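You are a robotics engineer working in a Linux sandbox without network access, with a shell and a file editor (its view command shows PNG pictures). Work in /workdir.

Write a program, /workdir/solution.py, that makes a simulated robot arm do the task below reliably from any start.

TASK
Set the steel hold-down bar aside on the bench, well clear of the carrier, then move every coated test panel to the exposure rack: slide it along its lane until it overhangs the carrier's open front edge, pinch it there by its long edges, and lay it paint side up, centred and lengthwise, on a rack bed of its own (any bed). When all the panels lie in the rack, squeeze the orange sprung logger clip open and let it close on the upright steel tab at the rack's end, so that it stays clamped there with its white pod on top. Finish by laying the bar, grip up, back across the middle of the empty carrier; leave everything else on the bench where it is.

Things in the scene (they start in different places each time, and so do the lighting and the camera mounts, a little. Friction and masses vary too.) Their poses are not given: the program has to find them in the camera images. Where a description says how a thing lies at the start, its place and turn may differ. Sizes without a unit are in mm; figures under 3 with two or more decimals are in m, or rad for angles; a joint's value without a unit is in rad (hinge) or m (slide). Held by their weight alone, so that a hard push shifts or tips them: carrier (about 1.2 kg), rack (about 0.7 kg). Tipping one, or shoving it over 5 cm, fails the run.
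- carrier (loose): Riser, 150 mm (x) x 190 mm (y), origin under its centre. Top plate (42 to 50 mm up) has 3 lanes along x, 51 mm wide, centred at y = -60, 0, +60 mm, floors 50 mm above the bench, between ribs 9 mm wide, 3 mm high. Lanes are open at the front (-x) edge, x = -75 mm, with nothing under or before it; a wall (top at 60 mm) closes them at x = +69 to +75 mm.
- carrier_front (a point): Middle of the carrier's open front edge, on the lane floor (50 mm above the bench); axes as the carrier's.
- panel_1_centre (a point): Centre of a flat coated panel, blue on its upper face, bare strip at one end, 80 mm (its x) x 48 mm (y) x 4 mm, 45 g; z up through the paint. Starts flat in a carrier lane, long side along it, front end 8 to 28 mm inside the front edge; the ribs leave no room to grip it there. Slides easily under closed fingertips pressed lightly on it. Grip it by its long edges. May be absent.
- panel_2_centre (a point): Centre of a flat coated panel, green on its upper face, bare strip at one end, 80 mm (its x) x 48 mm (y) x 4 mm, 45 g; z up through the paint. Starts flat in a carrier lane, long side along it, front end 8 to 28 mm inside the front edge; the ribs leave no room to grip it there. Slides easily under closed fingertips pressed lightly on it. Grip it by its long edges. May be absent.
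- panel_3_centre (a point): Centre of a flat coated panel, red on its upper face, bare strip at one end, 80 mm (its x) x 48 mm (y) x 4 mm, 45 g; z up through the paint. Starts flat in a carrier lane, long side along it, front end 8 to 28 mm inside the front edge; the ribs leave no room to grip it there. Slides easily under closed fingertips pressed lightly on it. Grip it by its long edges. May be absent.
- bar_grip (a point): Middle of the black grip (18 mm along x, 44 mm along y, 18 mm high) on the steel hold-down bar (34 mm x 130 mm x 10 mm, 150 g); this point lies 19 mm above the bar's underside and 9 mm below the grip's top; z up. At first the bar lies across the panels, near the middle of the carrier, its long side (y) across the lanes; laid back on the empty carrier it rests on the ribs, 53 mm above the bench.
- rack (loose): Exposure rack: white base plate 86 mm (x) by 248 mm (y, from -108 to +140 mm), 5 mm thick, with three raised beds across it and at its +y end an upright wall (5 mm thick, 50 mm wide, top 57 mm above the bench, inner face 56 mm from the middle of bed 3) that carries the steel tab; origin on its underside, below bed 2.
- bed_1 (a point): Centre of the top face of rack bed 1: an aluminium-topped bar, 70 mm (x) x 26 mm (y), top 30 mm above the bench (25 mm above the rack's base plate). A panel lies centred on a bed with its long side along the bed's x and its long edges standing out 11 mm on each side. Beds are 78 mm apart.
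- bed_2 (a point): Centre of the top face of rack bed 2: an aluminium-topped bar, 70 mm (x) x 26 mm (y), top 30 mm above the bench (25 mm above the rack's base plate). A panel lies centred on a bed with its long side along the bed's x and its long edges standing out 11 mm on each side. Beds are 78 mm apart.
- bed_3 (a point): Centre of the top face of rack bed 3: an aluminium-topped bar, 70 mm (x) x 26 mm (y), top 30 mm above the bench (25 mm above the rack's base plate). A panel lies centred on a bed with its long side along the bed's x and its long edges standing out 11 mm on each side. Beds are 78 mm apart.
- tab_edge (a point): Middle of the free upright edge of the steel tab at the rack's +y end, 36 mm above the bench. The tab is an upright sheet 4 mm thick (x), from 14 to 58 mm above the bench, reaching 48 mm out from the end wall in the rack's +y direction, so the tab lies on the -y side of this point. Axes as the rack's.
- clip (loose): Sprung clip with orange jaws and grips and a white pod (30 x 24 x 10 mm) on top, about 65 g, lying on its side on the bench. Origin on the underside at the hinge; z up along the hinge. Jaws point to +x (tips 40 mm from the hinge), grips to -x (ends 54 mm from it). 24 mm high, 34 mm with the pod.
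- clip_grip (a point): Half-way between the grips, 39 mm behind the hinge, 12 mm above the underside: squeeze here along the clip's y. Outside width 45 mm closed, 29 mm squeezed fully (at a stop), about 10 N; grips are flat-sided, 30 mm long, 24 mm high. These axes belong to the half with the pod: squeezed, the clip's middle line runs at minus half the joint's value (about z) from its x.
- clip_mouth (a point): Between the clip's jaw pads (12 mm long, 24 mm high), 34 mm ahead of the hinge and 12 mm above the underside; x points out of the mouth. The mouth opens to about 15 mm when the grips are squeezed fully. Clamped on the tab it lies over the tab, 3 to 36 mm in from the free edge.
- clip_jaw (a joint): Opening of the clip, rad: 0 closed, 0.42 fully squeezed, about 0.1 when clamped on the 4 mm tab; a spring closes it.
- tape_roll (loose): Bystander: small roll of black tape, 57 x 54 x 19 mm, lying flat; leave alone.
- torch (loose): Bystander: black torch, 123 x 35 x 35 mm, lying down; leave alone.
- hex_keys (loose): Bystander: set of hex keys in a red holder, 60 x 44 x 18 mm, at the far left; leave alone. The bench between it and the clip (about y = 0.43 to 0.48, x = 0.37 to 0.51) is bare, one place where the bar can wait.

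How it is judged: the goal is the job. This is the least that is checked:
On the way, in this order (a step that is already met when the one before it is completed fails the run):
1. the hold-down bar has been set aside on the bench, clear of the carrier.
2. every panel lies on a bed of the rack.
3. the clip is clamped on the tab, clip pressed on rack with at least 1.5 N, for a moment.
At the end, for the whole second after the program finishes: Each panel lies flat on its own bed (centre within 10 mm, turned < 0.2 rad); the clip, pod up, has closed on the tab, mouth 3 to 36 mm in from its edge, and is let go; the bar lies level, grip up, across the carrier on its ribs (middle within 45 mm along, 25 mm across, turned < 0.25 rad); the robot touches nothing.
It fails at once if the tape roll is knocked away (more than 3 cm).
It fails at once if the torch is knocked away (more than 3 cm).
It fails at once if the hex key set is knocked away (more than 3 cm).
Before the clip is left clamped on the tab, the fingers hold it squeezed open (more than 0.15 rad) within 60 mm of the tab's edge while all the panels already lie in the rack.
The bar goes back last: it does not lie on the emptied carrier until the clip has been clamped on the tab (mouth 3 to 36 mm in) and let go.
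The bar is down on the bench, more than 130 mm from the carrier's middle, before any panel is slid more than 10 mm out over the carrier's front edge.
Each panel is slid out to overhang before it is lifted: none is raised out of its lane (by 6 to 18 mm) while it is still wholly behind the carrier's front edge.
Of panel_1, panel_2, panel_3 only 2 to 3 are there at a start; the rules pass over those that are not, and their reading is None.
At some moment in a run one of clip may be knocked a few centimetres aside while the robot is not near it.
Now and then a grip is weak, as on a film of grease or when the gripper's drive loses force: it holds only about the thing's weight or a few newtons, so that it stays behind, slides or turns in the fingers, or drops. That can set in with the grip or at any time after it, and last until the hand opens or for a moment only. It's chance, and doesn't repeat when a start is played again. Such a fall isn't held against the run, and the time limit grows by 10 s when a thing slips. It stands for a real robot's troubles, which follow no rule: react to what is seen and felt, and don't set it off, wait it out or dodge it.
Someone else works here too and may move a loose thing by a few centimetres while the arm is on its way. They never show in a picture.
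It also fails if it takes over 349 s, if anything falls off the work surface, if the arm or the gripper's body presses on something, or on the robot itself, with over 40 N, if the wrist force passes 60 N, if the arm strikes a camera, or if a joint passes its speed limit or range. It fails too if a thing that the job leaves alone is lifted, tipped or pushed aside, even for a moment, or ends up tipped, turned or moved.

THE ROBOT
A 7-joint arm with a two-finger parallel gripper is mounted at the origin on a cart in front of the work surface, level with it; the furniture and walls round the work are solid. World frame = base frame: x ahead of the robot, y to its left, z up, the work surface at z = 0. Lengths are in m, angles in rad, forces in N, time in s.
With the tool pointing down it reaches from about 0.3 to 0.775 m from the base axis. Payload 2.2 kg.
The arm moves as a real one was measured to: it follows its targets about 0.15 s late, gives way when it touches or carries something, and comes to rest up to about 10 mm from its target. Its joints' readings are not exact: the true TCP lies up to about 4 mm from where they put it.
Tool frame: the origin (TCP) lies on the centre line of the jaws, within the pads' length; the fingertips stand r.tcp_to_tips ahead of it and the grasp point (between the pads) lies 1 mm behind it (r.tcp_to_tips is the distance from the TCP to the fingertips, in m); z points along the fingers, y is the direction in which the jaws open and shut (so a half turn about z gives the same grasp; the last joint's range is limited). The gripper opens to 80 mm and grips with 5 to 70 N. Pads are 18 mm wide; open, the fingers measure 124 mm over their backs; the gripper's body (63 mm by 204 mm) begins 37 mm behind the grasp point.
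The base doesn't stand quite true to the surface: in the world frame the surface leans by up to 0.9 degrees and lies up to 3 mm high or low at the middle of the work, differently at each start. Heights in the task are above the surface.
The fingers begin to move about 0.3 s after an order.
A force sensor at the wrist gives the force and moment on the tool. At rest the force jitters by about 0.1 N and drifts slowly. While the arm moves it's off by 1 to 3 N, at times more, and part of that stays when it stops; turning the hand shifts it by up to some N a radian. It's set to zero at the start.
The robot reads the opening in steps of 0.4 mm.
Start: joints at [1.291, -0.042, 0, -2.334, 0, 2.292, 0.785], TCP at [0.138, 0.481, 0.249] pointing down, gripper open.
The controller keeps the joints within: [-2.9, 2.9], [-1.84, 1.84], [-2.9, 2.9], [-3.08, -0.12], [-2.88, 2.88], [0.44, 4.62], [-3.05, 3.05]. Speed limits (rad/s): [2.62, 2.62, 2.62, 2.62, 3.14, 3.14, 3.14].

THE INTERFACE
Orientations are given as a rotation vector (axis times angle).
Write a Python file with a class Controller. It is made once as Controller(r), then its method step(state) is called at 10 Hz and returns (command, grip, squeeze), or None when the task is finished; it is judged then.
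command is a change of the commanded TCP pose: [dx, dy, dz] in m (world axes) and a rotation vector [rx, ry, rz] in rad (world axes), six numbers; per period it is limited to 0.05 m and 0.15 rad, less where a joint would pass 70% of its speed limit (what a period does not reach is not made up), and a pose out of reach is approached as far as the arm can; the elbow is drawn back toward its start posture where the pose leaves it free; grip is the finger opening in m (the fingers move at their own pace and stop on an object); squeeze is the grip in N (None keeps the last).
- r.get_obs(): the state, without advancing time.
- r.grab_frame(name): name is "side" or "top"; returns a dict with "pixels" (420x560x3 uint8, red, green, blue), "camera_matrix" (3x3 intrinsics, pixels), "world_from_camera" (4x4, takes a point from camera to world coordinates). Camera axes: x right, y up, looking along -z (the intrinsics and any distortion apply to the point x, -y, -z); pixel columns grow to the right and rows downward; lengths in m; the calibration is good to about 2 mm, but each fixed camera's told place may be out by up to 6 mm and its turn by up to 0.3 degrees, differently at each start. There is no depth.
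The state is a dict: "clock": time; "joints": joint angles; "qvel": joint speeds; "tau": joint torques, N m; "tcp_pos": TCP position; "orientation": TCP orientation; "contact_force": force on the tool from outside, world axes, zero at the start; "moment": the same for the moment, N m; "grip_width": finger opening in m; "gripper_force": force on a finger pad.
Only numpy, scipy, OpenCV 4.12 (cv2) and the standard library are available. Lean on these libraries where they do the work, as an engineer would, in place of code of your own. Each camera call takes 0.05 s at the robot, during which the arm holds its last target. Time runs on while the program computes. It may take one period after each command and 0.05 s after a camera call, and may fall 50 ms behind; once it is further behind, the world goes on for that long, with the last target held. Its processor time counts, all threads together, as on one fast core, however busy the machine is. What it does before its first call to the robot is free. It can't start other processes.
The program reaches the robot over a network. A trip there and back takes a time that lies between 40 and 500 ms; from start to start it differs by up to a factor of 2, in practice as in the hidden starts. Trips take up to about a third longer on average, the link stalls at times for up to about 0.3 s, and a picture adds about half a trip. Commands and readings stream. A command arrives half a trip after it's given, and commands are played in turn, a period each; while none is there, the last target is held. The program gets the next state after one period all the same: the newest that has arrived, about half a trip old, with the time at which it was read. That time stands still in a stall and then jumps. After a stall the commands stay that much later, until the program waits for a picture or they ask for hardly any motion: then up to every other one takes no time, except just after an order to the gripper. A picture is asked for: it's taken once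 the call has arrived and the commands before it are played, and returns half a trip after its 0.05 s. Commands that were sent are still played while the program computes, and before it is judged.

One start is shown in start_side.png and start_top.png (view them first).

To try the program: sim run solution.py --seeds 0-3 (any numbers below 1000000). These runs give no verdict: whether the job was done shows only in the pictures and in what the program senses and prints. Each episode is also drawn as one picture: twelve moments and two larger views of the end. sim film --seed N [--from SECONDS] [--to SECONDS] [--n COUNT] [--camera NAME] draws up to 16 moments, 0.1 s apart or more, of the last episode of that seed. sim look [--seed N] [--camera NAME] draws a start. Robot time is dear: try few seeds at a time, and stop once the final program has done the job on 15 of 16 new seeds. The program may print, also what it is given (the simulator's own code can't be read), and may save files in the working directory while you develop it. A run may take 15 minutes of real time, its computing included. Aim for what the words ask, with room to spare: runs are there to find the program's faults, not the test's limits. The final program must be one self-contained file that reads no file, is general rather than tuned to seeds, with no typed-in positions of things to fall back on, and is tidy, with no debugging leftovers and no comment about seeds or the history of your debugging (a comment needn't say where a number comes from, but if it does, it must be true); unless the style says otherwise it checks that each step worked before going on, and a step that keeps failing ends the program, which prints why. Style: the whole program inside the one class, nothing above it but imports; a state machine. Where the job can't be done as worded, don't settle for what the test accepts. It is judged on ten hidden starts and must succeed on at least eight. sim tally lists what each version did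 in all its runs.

View /workdir/start_side.png

View /workdir/start_top.png

```bash
cd /workdir; ls -la; sim --help; sim run --help; sim look --help; sim film --help; nproc; python3 -V; python3 -c "import scipy,numpy;print(scipy.__version__,numpy.__version__)"
```

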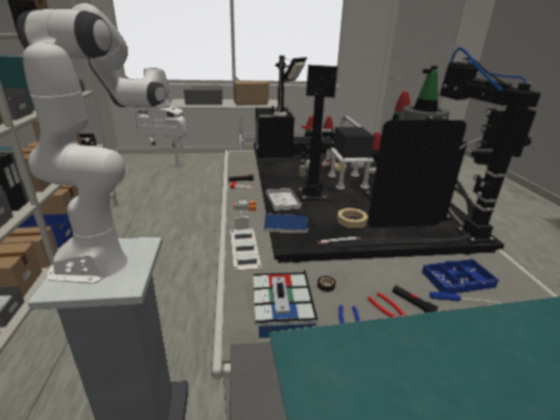

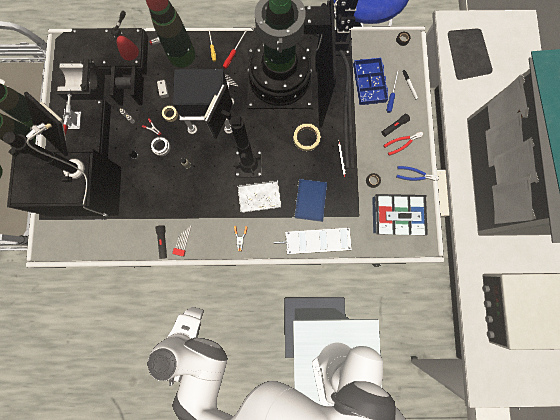

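```text
total 712
drwxr-xr-x  3 agent agent   4096 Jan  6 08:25 .
drwxr-xr-x 23 root  root    4096 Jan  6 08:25 ..
drwxr-xr-x  2 agent agent   4096 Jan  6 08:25 pics
-rw-r--r--  1 agent agent 289386 Jan  1  1970 start_side.png
-rw-r--r--  1 agent agent 422407 Jan  1  1970 start_top.png
usage: sim [-h] {run,look,film,tally} ...

positional arguments:
  {run,look,film,tally}

options:
  -h, --help            show this help message and exit
usage: sim run [-h] [--seeds SEEDS] [--film] program

positional arguments:
  program

options:
  -h, --help     show this help message and exit
  --seeds SEEDS
  --film
usage: sim look [-h] [--seed SEED] [--camera CAMERA]

options:
  -h, --help       show this help message and exit
  --seed SEED
  --camera CAMERA
usage: sim film [-h] [--seed SEED] [--from START] [--to STOP] [--n N]
                [--camera CAMERA]

options:
  -h, --help       show this help message and exit
  --seed SEED
  --from START
  --to STOP
  --n N
  --camera CAMERA
4
Python 3.13.15
1.16.1 2.3.5
```

```bash
cd /workdir; python3 -c "
import cv2
a=cv2.imread('start_top.png');print(a.shape)
cv2.imwrite('z1.png',cv2.resize(a[160:280,140:460],None,fx=5,fy=5,interpolation=cv2.INTER_CUBIC))
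a=cv2.imread('start_side.png')
cv2.imwrite('z2.png',cv2.resize(a[160:350,190:380],None,fx=5,fy=5,interpolation=cv2.INTER_CUBIC))
"; sim look --seed 1; ls pics; sim tally
```

View /workdir/z1.png

View /workdir/z2.png

```text
(420, 560, 3)
picture: /workdir/pics/look_1.png
look_1.png
no runs yet
```

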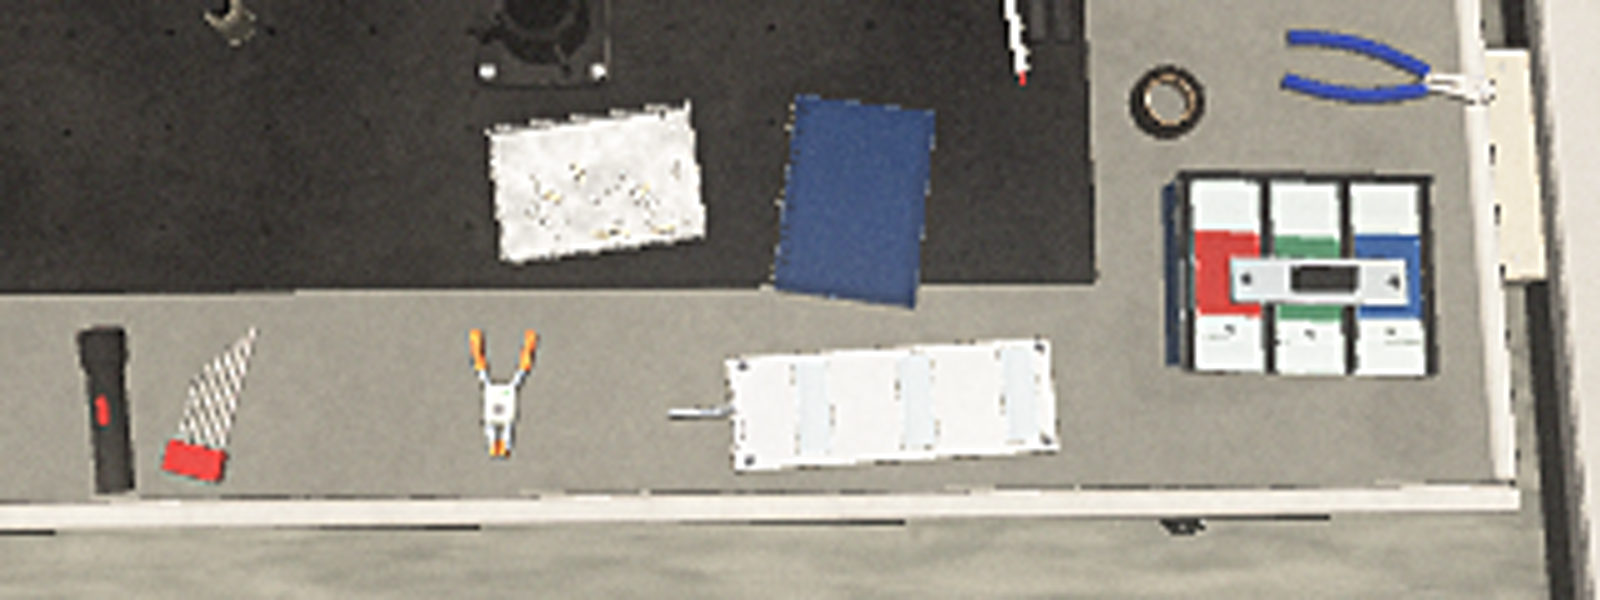

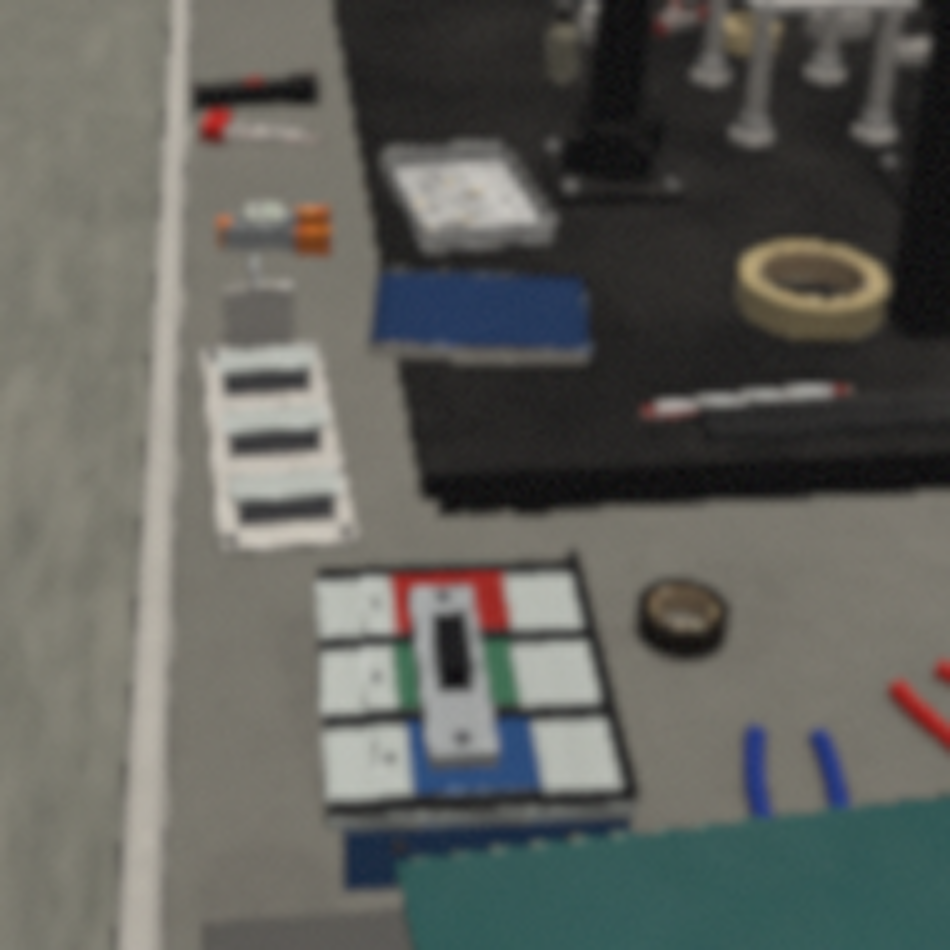

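```bash
cd /workdir; mkdir -p data; cat > probe.py <<'E'
import numpy as np, pickle, time, os
class Controller:
    def __init__(s,r):
        s.r=r; s.n=0
        print([a for a in dir(r) if not a.startswith('_')], r.tcp_to_tips)
        o=r.get_obs(); print(o)
        fr=[]
        for k in ['top','side','top','side']:
            f=r.grab_frame(k); fr.append(f); print(k,r.get_obs()['clock'])
        i=len(os.listdir('/workdir/data'))
        pickle.dump((o,fr),open('/workdir/data/s_%d.pkl'%int(fr[0]['pixels'].sum()),'wb'))
        print(int(fr[0]['pixels'].sum()))
        for f in fr[:2]: print({k:v for k,v in f.items() if k!='pixels'})
    def step(s,st):
        s.n+=1; print(st['clock'])
        if s.n>3: return None
        return np.zeros(6),0.08,20
E
time sim run probe.py --seeds 0-1; ls data pics
```

View /workdir/pics/look_1.png

```text
seed 0: ran (2.94 s)
  peaks (forces smoothed over 0.04 s; joint_speed as a share of its limit): {'wrist_N': 0.03, 'joint_speed': 0.0}
  printed:
    ['Unreachable', 'get_obs', 'grab_frame', 'tcp_to_tips'] 0.008
    {'clock': 0.0, 'joints': array([ 1.29089109e+00, -4.26718068e-02,  1.17033535e-04, -2.33739624e+00,
           -1.12590227e-07,  2.29222549e+00,  7.85416896e-01]), 'qvel': array([-0.0032626 , -0.0004697 , -0.00236131,  0.0002974 ,  0.00170523,
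            0.00513357,  0.00055439]), 'tau': array([ -0.071437  , -27.16938652,  -0.10991367,  21.2838469 ,
             0.47075709,   2.45218381,   0.04121896]), 'tcp_pos': array([0.13773289, 0.47936089, 0.24828649]), 'orientation': array([ 2.50830705,  1.88905296, -0.00312922]), 'contact_force': array([0., 0., 0.]), 'moment': array([-0.00160423, -0.00103768, -0.00241302]), 'gripper_force': 0.0, 'grip_width': 0.080514}
    top 0.2333
    side 0.5333
    top 0.85
    side 1.1583
    92963363
    {'camera_matrix': array([[363.43493252,   0.        , 279.54654913],
           [  0.        , 363.43493252, 210.41042709],
           [  0.        ,   0.        ,   1.        ]]), 'world_from_camera': array([[ 0.00262099,  0.9883733 , -0.15202417,  0.37227896],
           [-0.9999775 ,  0.0016516 , -0.00650242,  0.21186135],
           [-0.00617574,  0.15203779,  0.98835539,  1.37517422],
           [ 0.        ,  0.        ,  0.        ,  1.        ]])}
    {'camera_matrix': array([[350.6811235 ,   0.        , 276.91178299],
           [  0.        , 350.6811235 , 208.97809336],
           [  0.        ,   0.        ,   1.        ]]), 'world_from_camera': array([[ 0.98877546,  0.08677609, -0.12162649,  0.39450118],
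           [-0.14769791,  0.44484567, -0.88334458, -0.96000978],
           [-0.02254818,  0.89139342,  0.45266913,  0.66960535],
           [ 0.        ,  0.        ,  0.        ,  1.        ]])}
    1.1583
    1.2583
    1.3583
    1.4583
seed 1: ran (3.1 s)
  peaks (forces smoothed over 0.04 s; joint_speed as a share of its limit): {'wrist_N': 0.03, 'joint_speed': 0.0}
  printed:
    ['Unreachable', 'get_obs', 'grab_frame', 'tcp_to_tips'] 0.008
    {'clock': 0.0, 'joints': array([ 1.29090190e+00, -4.26545983e-02,  1.02167423e-04, -2.33739903e+00,
            2.91019069e-06,  2.29225113e+00,  7.85395624e-01]), 'qvel': array([-0.00279412, -0.00043435,  0.00358626,  0.00308192,  0.0020454 ,
            0.0027905 ,  0.00125426]), 'tau': array([ -0.33026582, -26.89221056,  -0.37263443,  21.41757952,
             0.48266266,   2.47478861,   0.04089099]), 'tcp_pos': array([0.13773527, 0.47936316, 0.24827895]), 'orientation': array([ 2.50829724,  1.88907553, -0.00312492]), 'contact_force': array([0., 0., 0.]), 'moment': array([ 0.00238119, -0.00544806,  0.00161186]), 'gripper_force': 0.0, 'grip_width': 0.080514}
    top 0.25
    side 0.6083
    top 0.95
    side 1.2917
    96191549
    {'camera_matrix': array([[363.43493252,   0.        , 279.54654913],
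           [  0.        , 363.43493252, 210.41042709],
           [  0.        ,   0.        ,   1.        ]]), 'world_from_camera': array([[-0.01910414,  0.99311171, -0.11560347,  0.38870028],
           [-0.99980348, -0.01836346,  0.00746884,  0.21377587],
           [ 0.00529451,  0.11572344,  0.99326736,  1.36997963],
           [ 0.        ,  0.        ,  0.        ,  1.        ]])}
    {'camera_matrix': array([[350.6811235 ,   0.        , 276.91178299],
           [  0.        , 350.6811235 , 208.97809336],
           [  0.        ,   0.        ,   1.        ]]), 'world_from_camera': array([[ 0.99117588,  0.08354865, -0.10290768,  0.4206245 ],
           [-0.13065322,  0.484808  , -0.86480688, -0.94881044],
           [-0.02236298,  0.87062094,  0.4914459 ,  0.70241215],
           [ 0.        ,  0.        ,  0.        ,  1.        ]])}
    1.2917
    1.3917
    1.5
    1.6
seed 0 drawn, picture: /workdir/pics/film_2_0.png
seed 1 drawn, picture: /workdir/pics/film_2_1.png
2 run
data:
s_92963363.pkl
s_96191549.pkl

pics:
film_2_0.png
film_2_1.png
look_1.png

real	0m8.272s
user	0m0.028s
sys	0m0.004s
```

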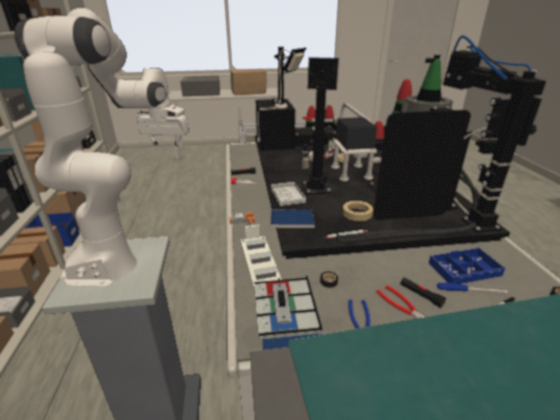

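```bash
cd /workdir; cat > probe.py <<'E'
import numpy as np, pickle, time, os
class Controller:
    def __init__(s,r):
        o=r.get_obs()
        fr=[r.grab_frame(k) for k in ['top','side']]
        i=len(os.listdir('/workdir/data'))
        pickle.dump((o,fr),open('/workdir/data/s_%d.pkl'%int(fr[0]['pixels'].sum()),'wb'))
        print(int(fr[0]['pixels'].sum()), r.get_obs()['clock'])
    def step(s,st):
        return None
E
sim run probe.py --seeds 2-13 > log.txt; grep -A3 ': ran' log.txt | grep -v peaks | grep -v printed | paste - - - 
python3 - <<'E'
import re,os
t=open('/workdir/log.txt').read()
m=re.findall(r'seed (\d+): ran.*?printed:\s+(\d+)',t,re.S)+[('0','92963363'),('1','96191549')]
for s,k in m: os.rename(f'/workdir/data/s_{k}.pkl',f'/workdir/data/start{int(s):02d}.pkl')
E
cat > util.py <<'E'
import numpy as np, cv2, pickle
def proj(f,P):
    P=np.asarray(P,float); T=np.linalg.inv(f['world_from_camera']); c=P@T[:3,:3].T+T[:3,3]
    c=c*[1,-1,-1]; K=f['camera_matrix']; u=c@K.T; return u[...,:2]/u[...,2:]
def ortho(f,z,x0=.28,x1=.68,y0=-.55,y1=.7,res=.001):
    xs=np.arange(x1,x0,-res); ys=np.arange(y1,y0,-res)
    X,Y=np.meshgrid(xs,ys,indexing='ij'); uv=proj(f,np.stack([X,Y,X*0+z],-1)).astype(np.float32)
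    return cv2.remap(f['pixels'],uv[...,0],uv[...,1],cv2.INTER_CUBIC)[...,::-1].copy()
E
python3 - <<'E'
from util import *
import glob
ims=[]
for p in sorted(glob.glob('data/start*.pkl')):
    o,fr=pickle.load(open(p,'rb')); im=ortho(fr[0],0.02,x0=.3,x1=.66)
    cv2.putText(im,p[-6:-4],(5,30),0,1,(0,255,255),2); ims.append(im)
cv2.imwrite('z1.png',np.vstack(ims[:5]));cv2.imwrite('z2.png',np.vstack(ims[5:10]));cv2.imwrite('z3.png',np.vstack(ims[10:]))
E
```

View /workdir/z1.png

View /workdir/z2.png

View /workdir/z3.png

```text
seed 2: ran (1.82 s)	    97720965 0.45	seed 3: ran (1.93 s)
    92985921 0.55	seed 4: ran (1.99 s)	    96749142 0.5917
seed 5: ran (1.82 s)	    96891596 0.45	seed 6: ran (1.9 s)
    98264703 0.5167	seed 7: ran (2.14 s)	    95972894 0.725
seed 8: ran (1.99 s)	    91760895 0.6	seed 9: ran (1.92 s)
    98224630 0.5417	seed 10: ran (1.83 s)	    94692683 0.4667
seed 11: ran (2.13 s)	    97841535 0.7	seed 12: ran (1.84 s)
    93749435 0.475	seed 13: ran (1.94 s)	    98110392 0.5583
```

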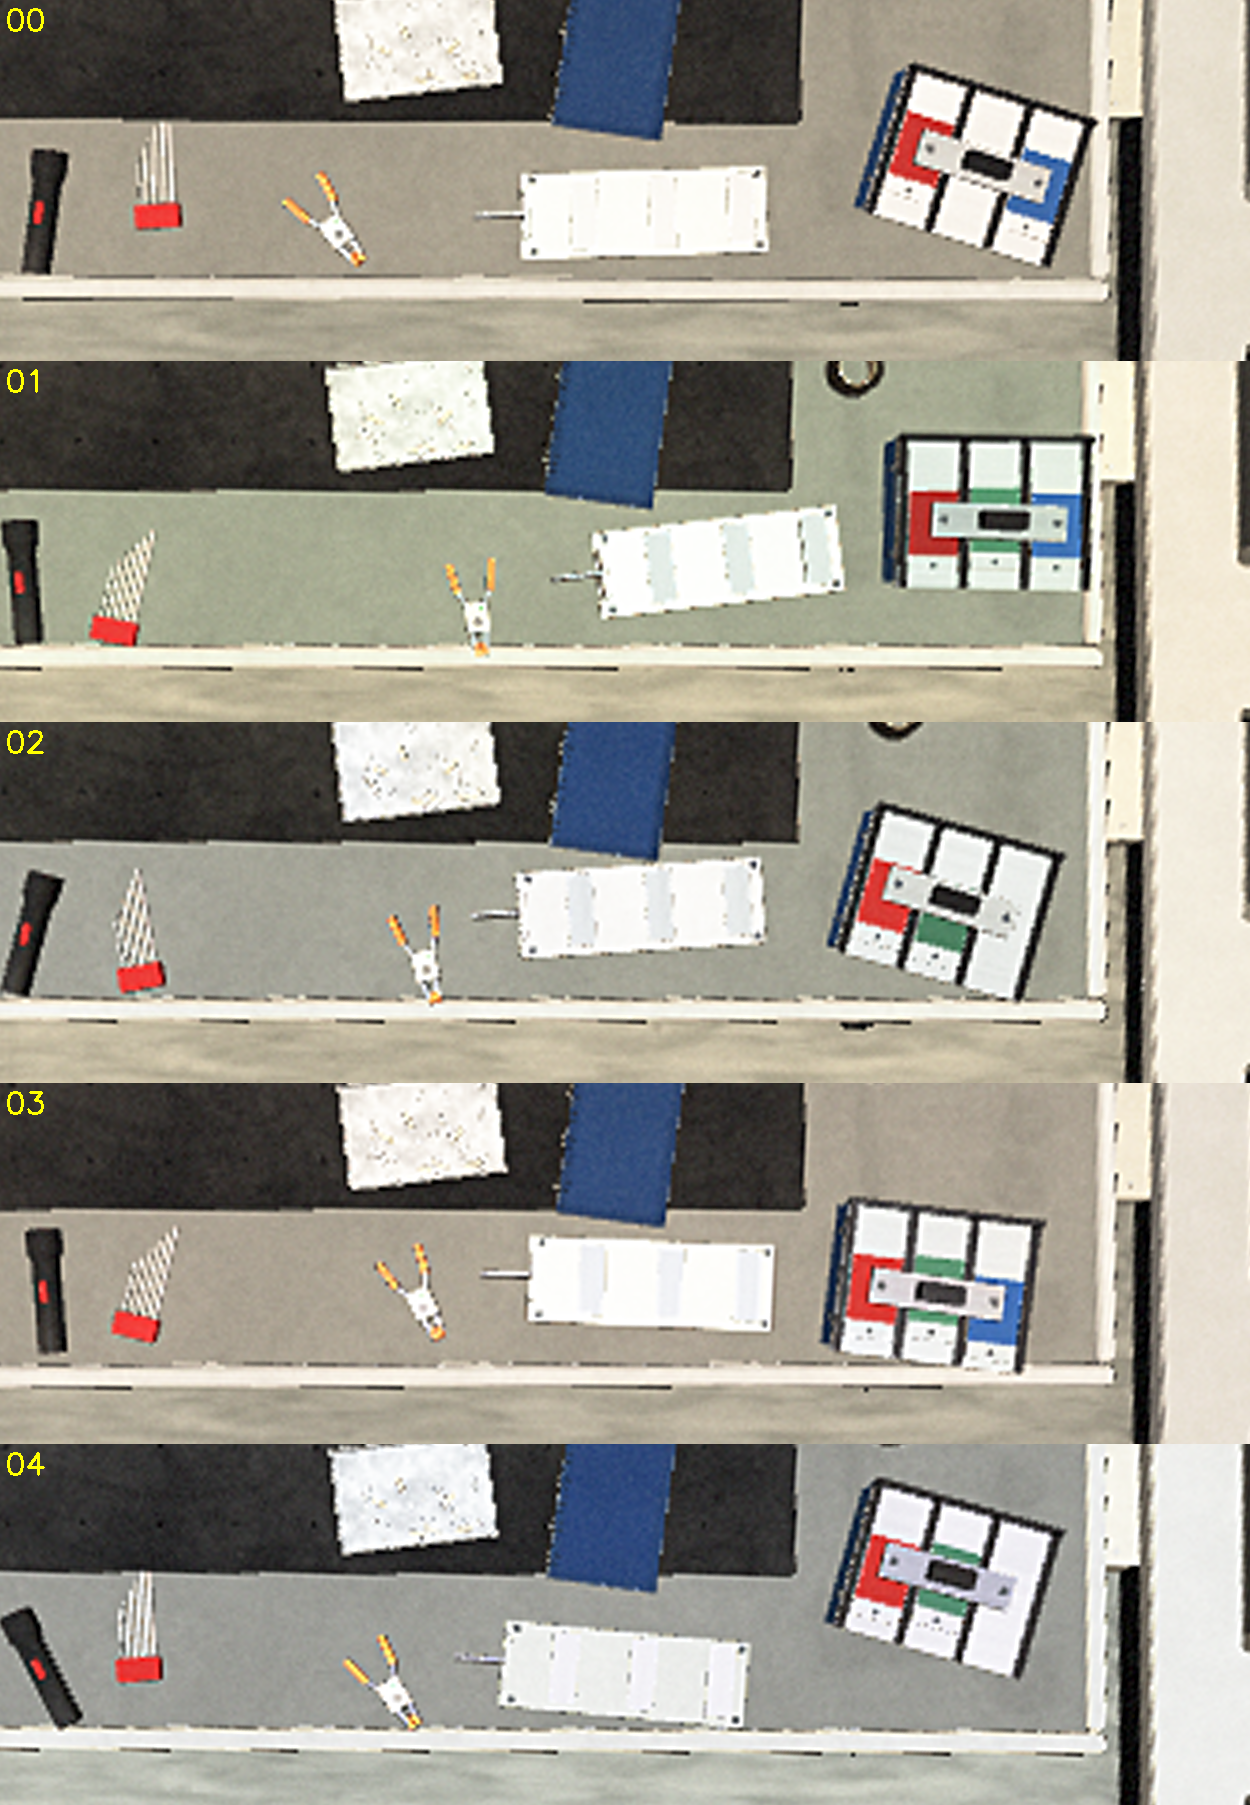

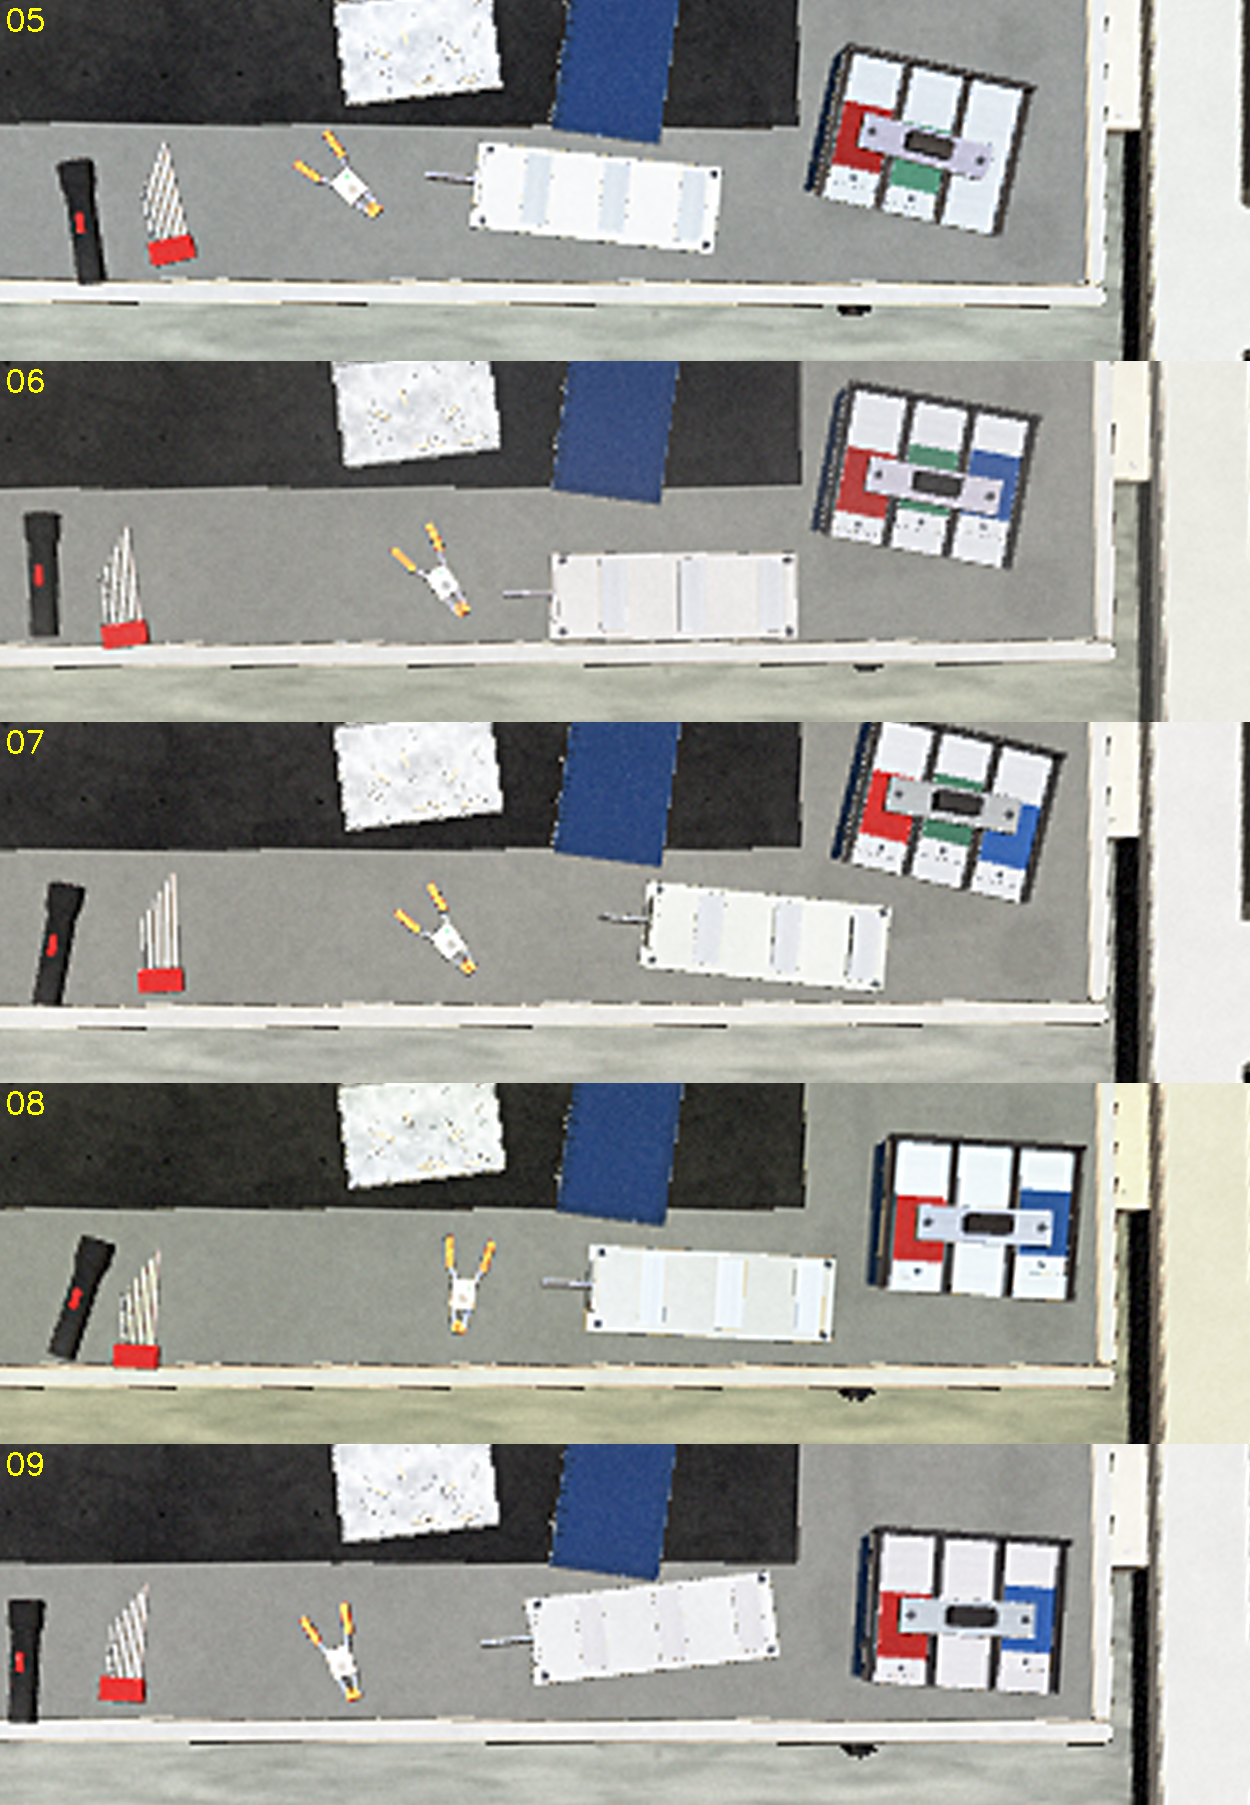

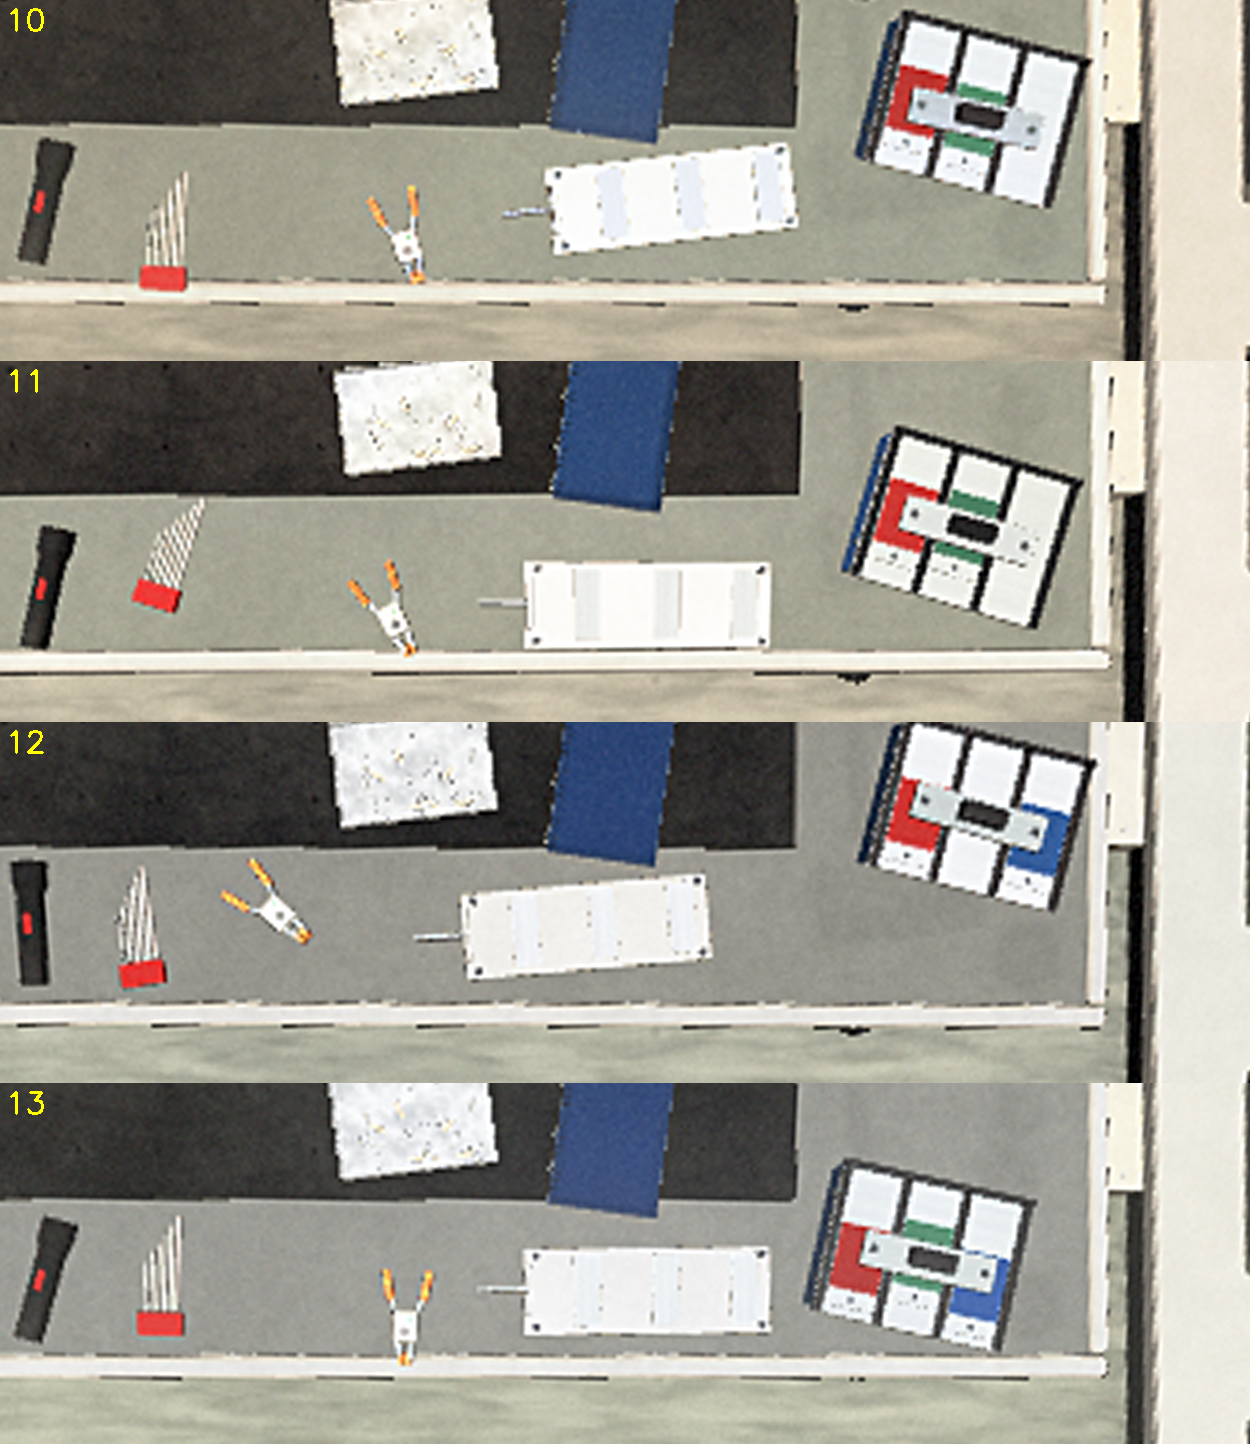

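View /workdir/pics/film_2_0.png

```bash
cd /workdir; python3 - <<'E'
from util import *
o,fr=pickle.load(open('data/start00.pkl','rb'))
a=cv2.resize(fr[0]['pixels'][...,::-1],None,fx=2.5,fy=2.5,interpolation=cv2.INTER_CUBIC)
b=cv2.resize(fr[1]['pixels'][...,::-1],None,fx=2.5,fy=2.5,interpolation=cv2.INTER_CUBIC)
cv2.imwrite('z1.png',a);cv2.imwrite('z2.png',b)
E
sim look --seed 0 --camera xx
```

View /workdir/z1.png

View /workdir/z2.png

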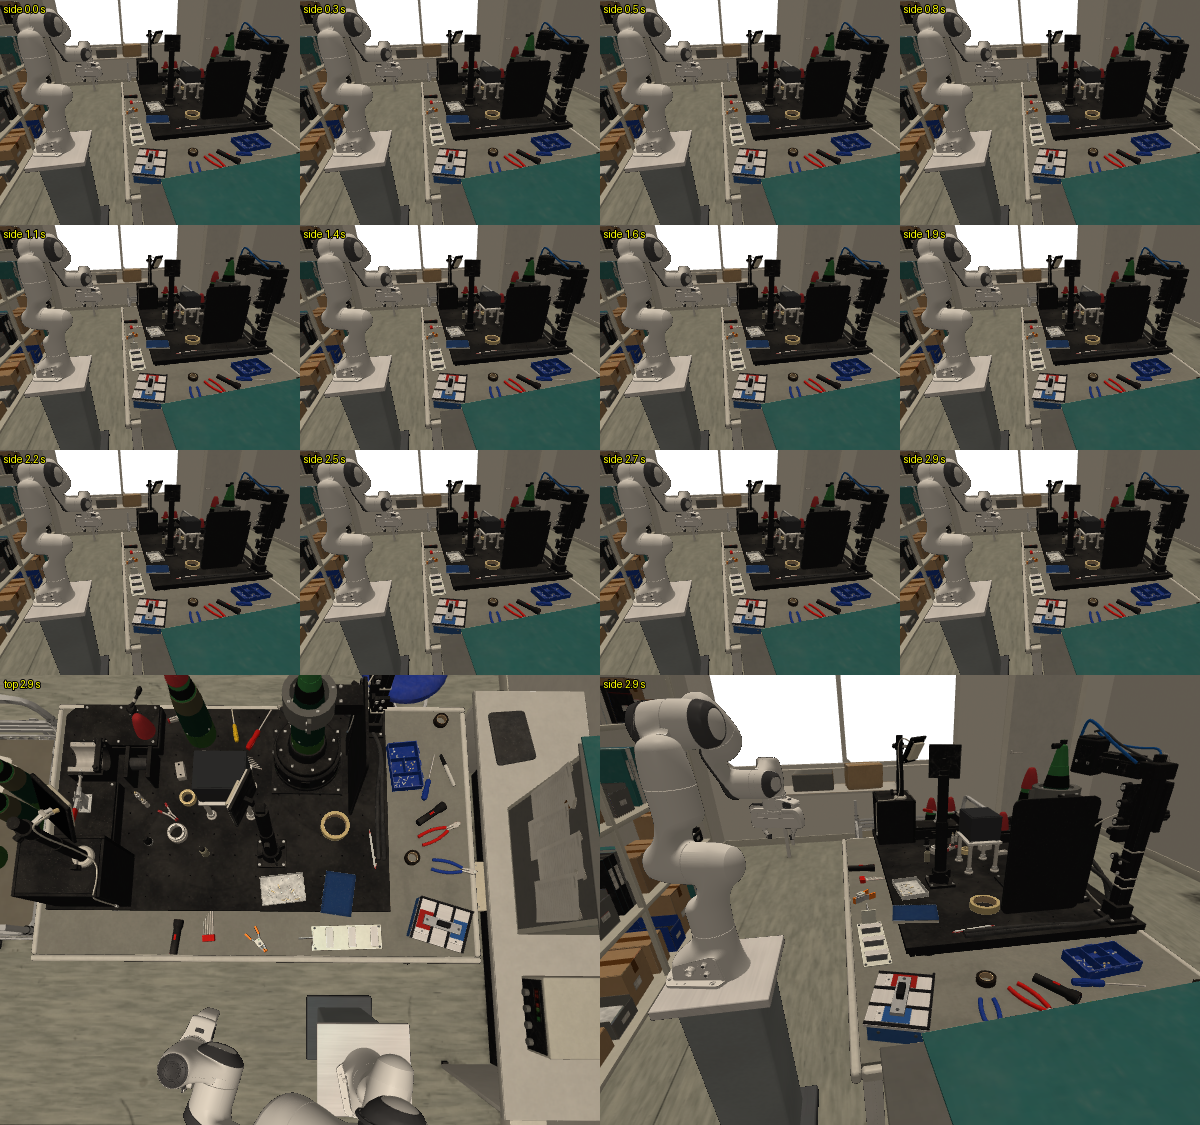

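```text
refused: cameras: side, top
```

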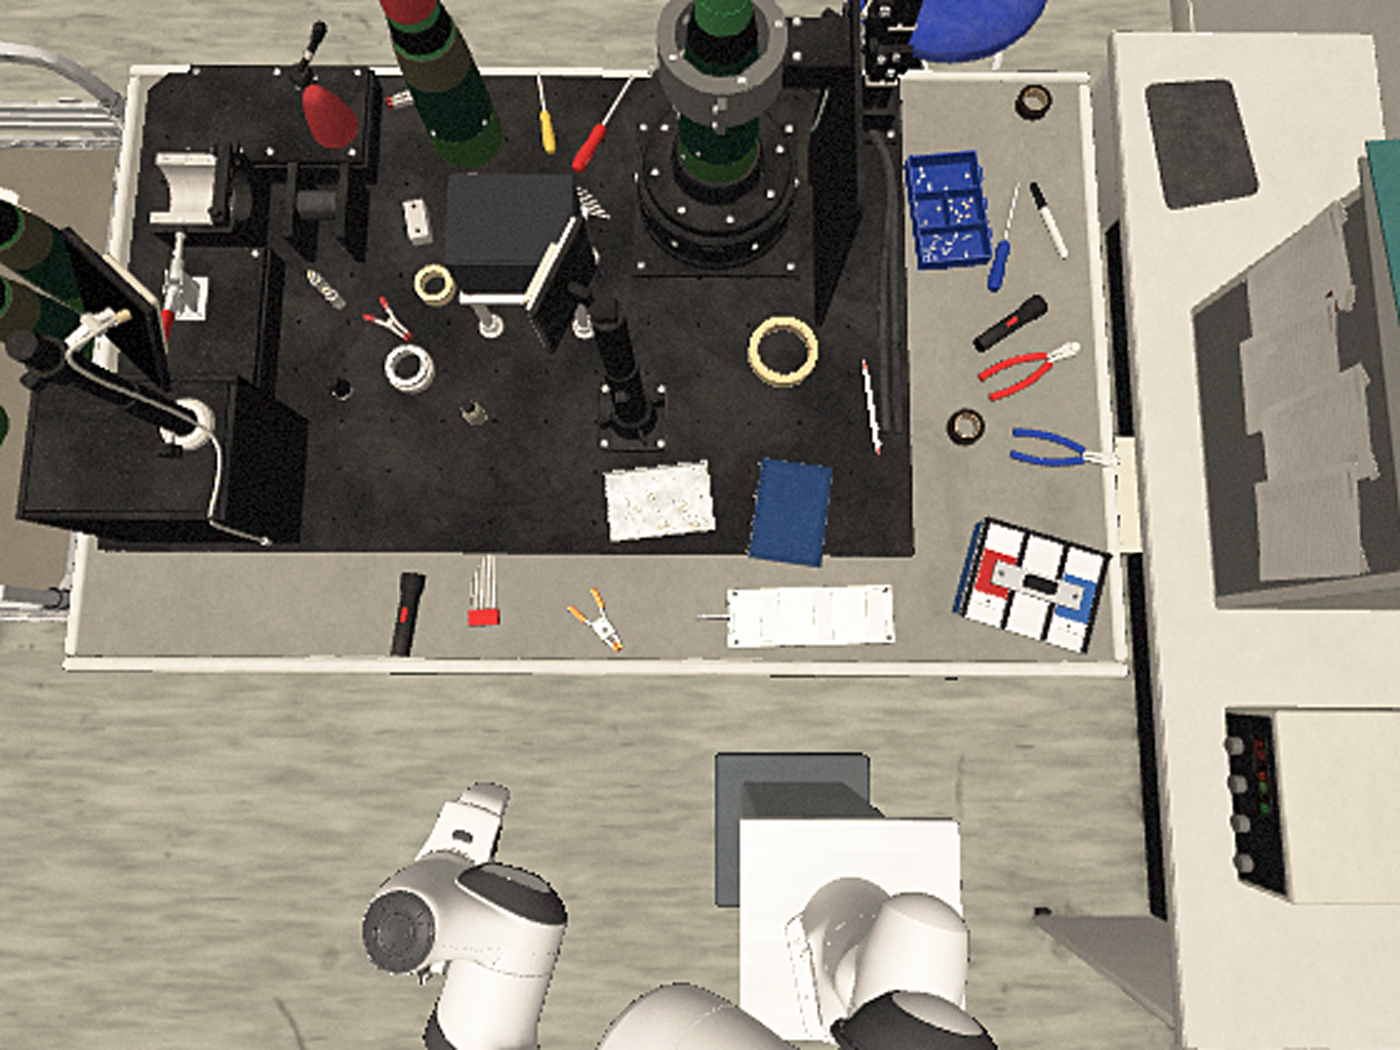

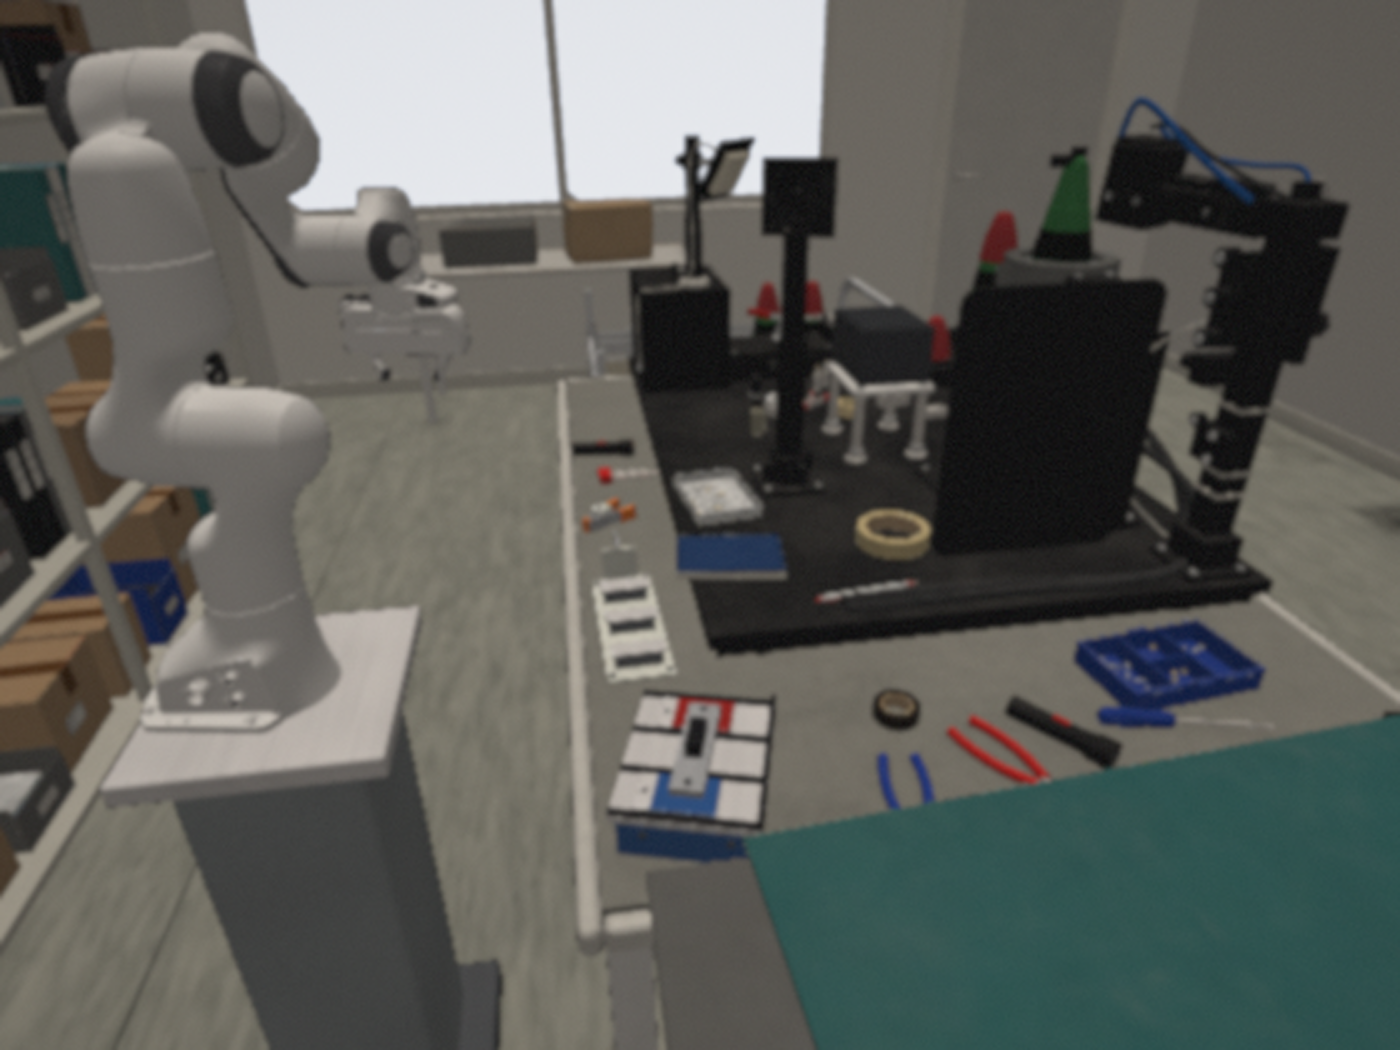

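```bash
cd /workdir; cat >> util.py <<'E'
def ray(f,u):
    K=f['camera_matrix'];T=f['world_from_camera']
    d=T[:3,:3]@np.array([(u[0]-K[0,2])/K[0,0],-(u[1]-K[1,2])/K[1,1],-1]); return T[:3,3],d/np.linalg.norm(d)
def tri(fr,us):
    A=0;b=0
    for f,u in zip(fr,us):
        o,d=ray(f,u);M=np.eye(3)-np.outer(d,d);A=A+M;b=b+M@o
    P=np.linalg.solve(A,b); return P,[np.round(proj(f,P)-u,1) for f,u in zip(fr,us)]
E
python3 - <<'E'
from util import *
np.set_printoptions(precision=3,suppress=True)
o,fr=pickle.load(open('data/start00.pkl','rb'))
for n,a,b in [('book near',(822,566),(677,570)),('book far',(750,556),(678,537)),('plate',(913,553),(712,643)),('box',(716,530),(695,517)),('box',(611,541),(672,472)),('rimcorner',(1125,668),(592,935)),('greycorner',(1217,607),(648,872)),('post',(607,325),(800,160)),('carr',(1086,652),(610,812)),('tab',(698,616),(613,530))]:
    print(n,tri(fr,[np.array(a)/2.5-.3,np.array(b)/2.5-.3]))
E
```

```text
book near (array([0.512, 0.046, 0.087]), [array([-0. ,  0.6]), array([ 0.6, -0.1])])
book far (array([0.527, 0.148, 0.082]), [array([-0. ,  0.6]), array([ 0.6, -0.1])])
plate (array([ 0.535, -0.09 ,  0.059]), [array([-0. ,  0.4]), array([ 0.5, -0.1])])
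box (array([0.561, 0.197, 0.087]), [array([-0.1,  1.2]), array([ 1.1, -0.2])])
box (array([0.545, 0.346, 0.097]), [array([-0.1,  0.9]), array([ 0.8, -0.1])])
rimcorner (array([ 0.37 , -0.419, -0.01 ]), [array([0. , 0.4]), array([ 0.7, -0.1])])
greycorner (array([ 0.436, -0.484,  0.133]), [array([0.3, 5.2]), array([ 9.2, -1.7])])
post (array([0.71 , 0.301, 0.56 ]), [array([ 1.6, -8.2]), array([-5.4,  2.1])])
carr (array([ 0.394, -0.336,  0.051]), [array([0. , 0.1]), array([ 0.1, -0. ])])
tab (array([0.44 , 0.222, 0.064]), [array([-0. ,  1.3]), array([ 1.2, -0.2])])
```

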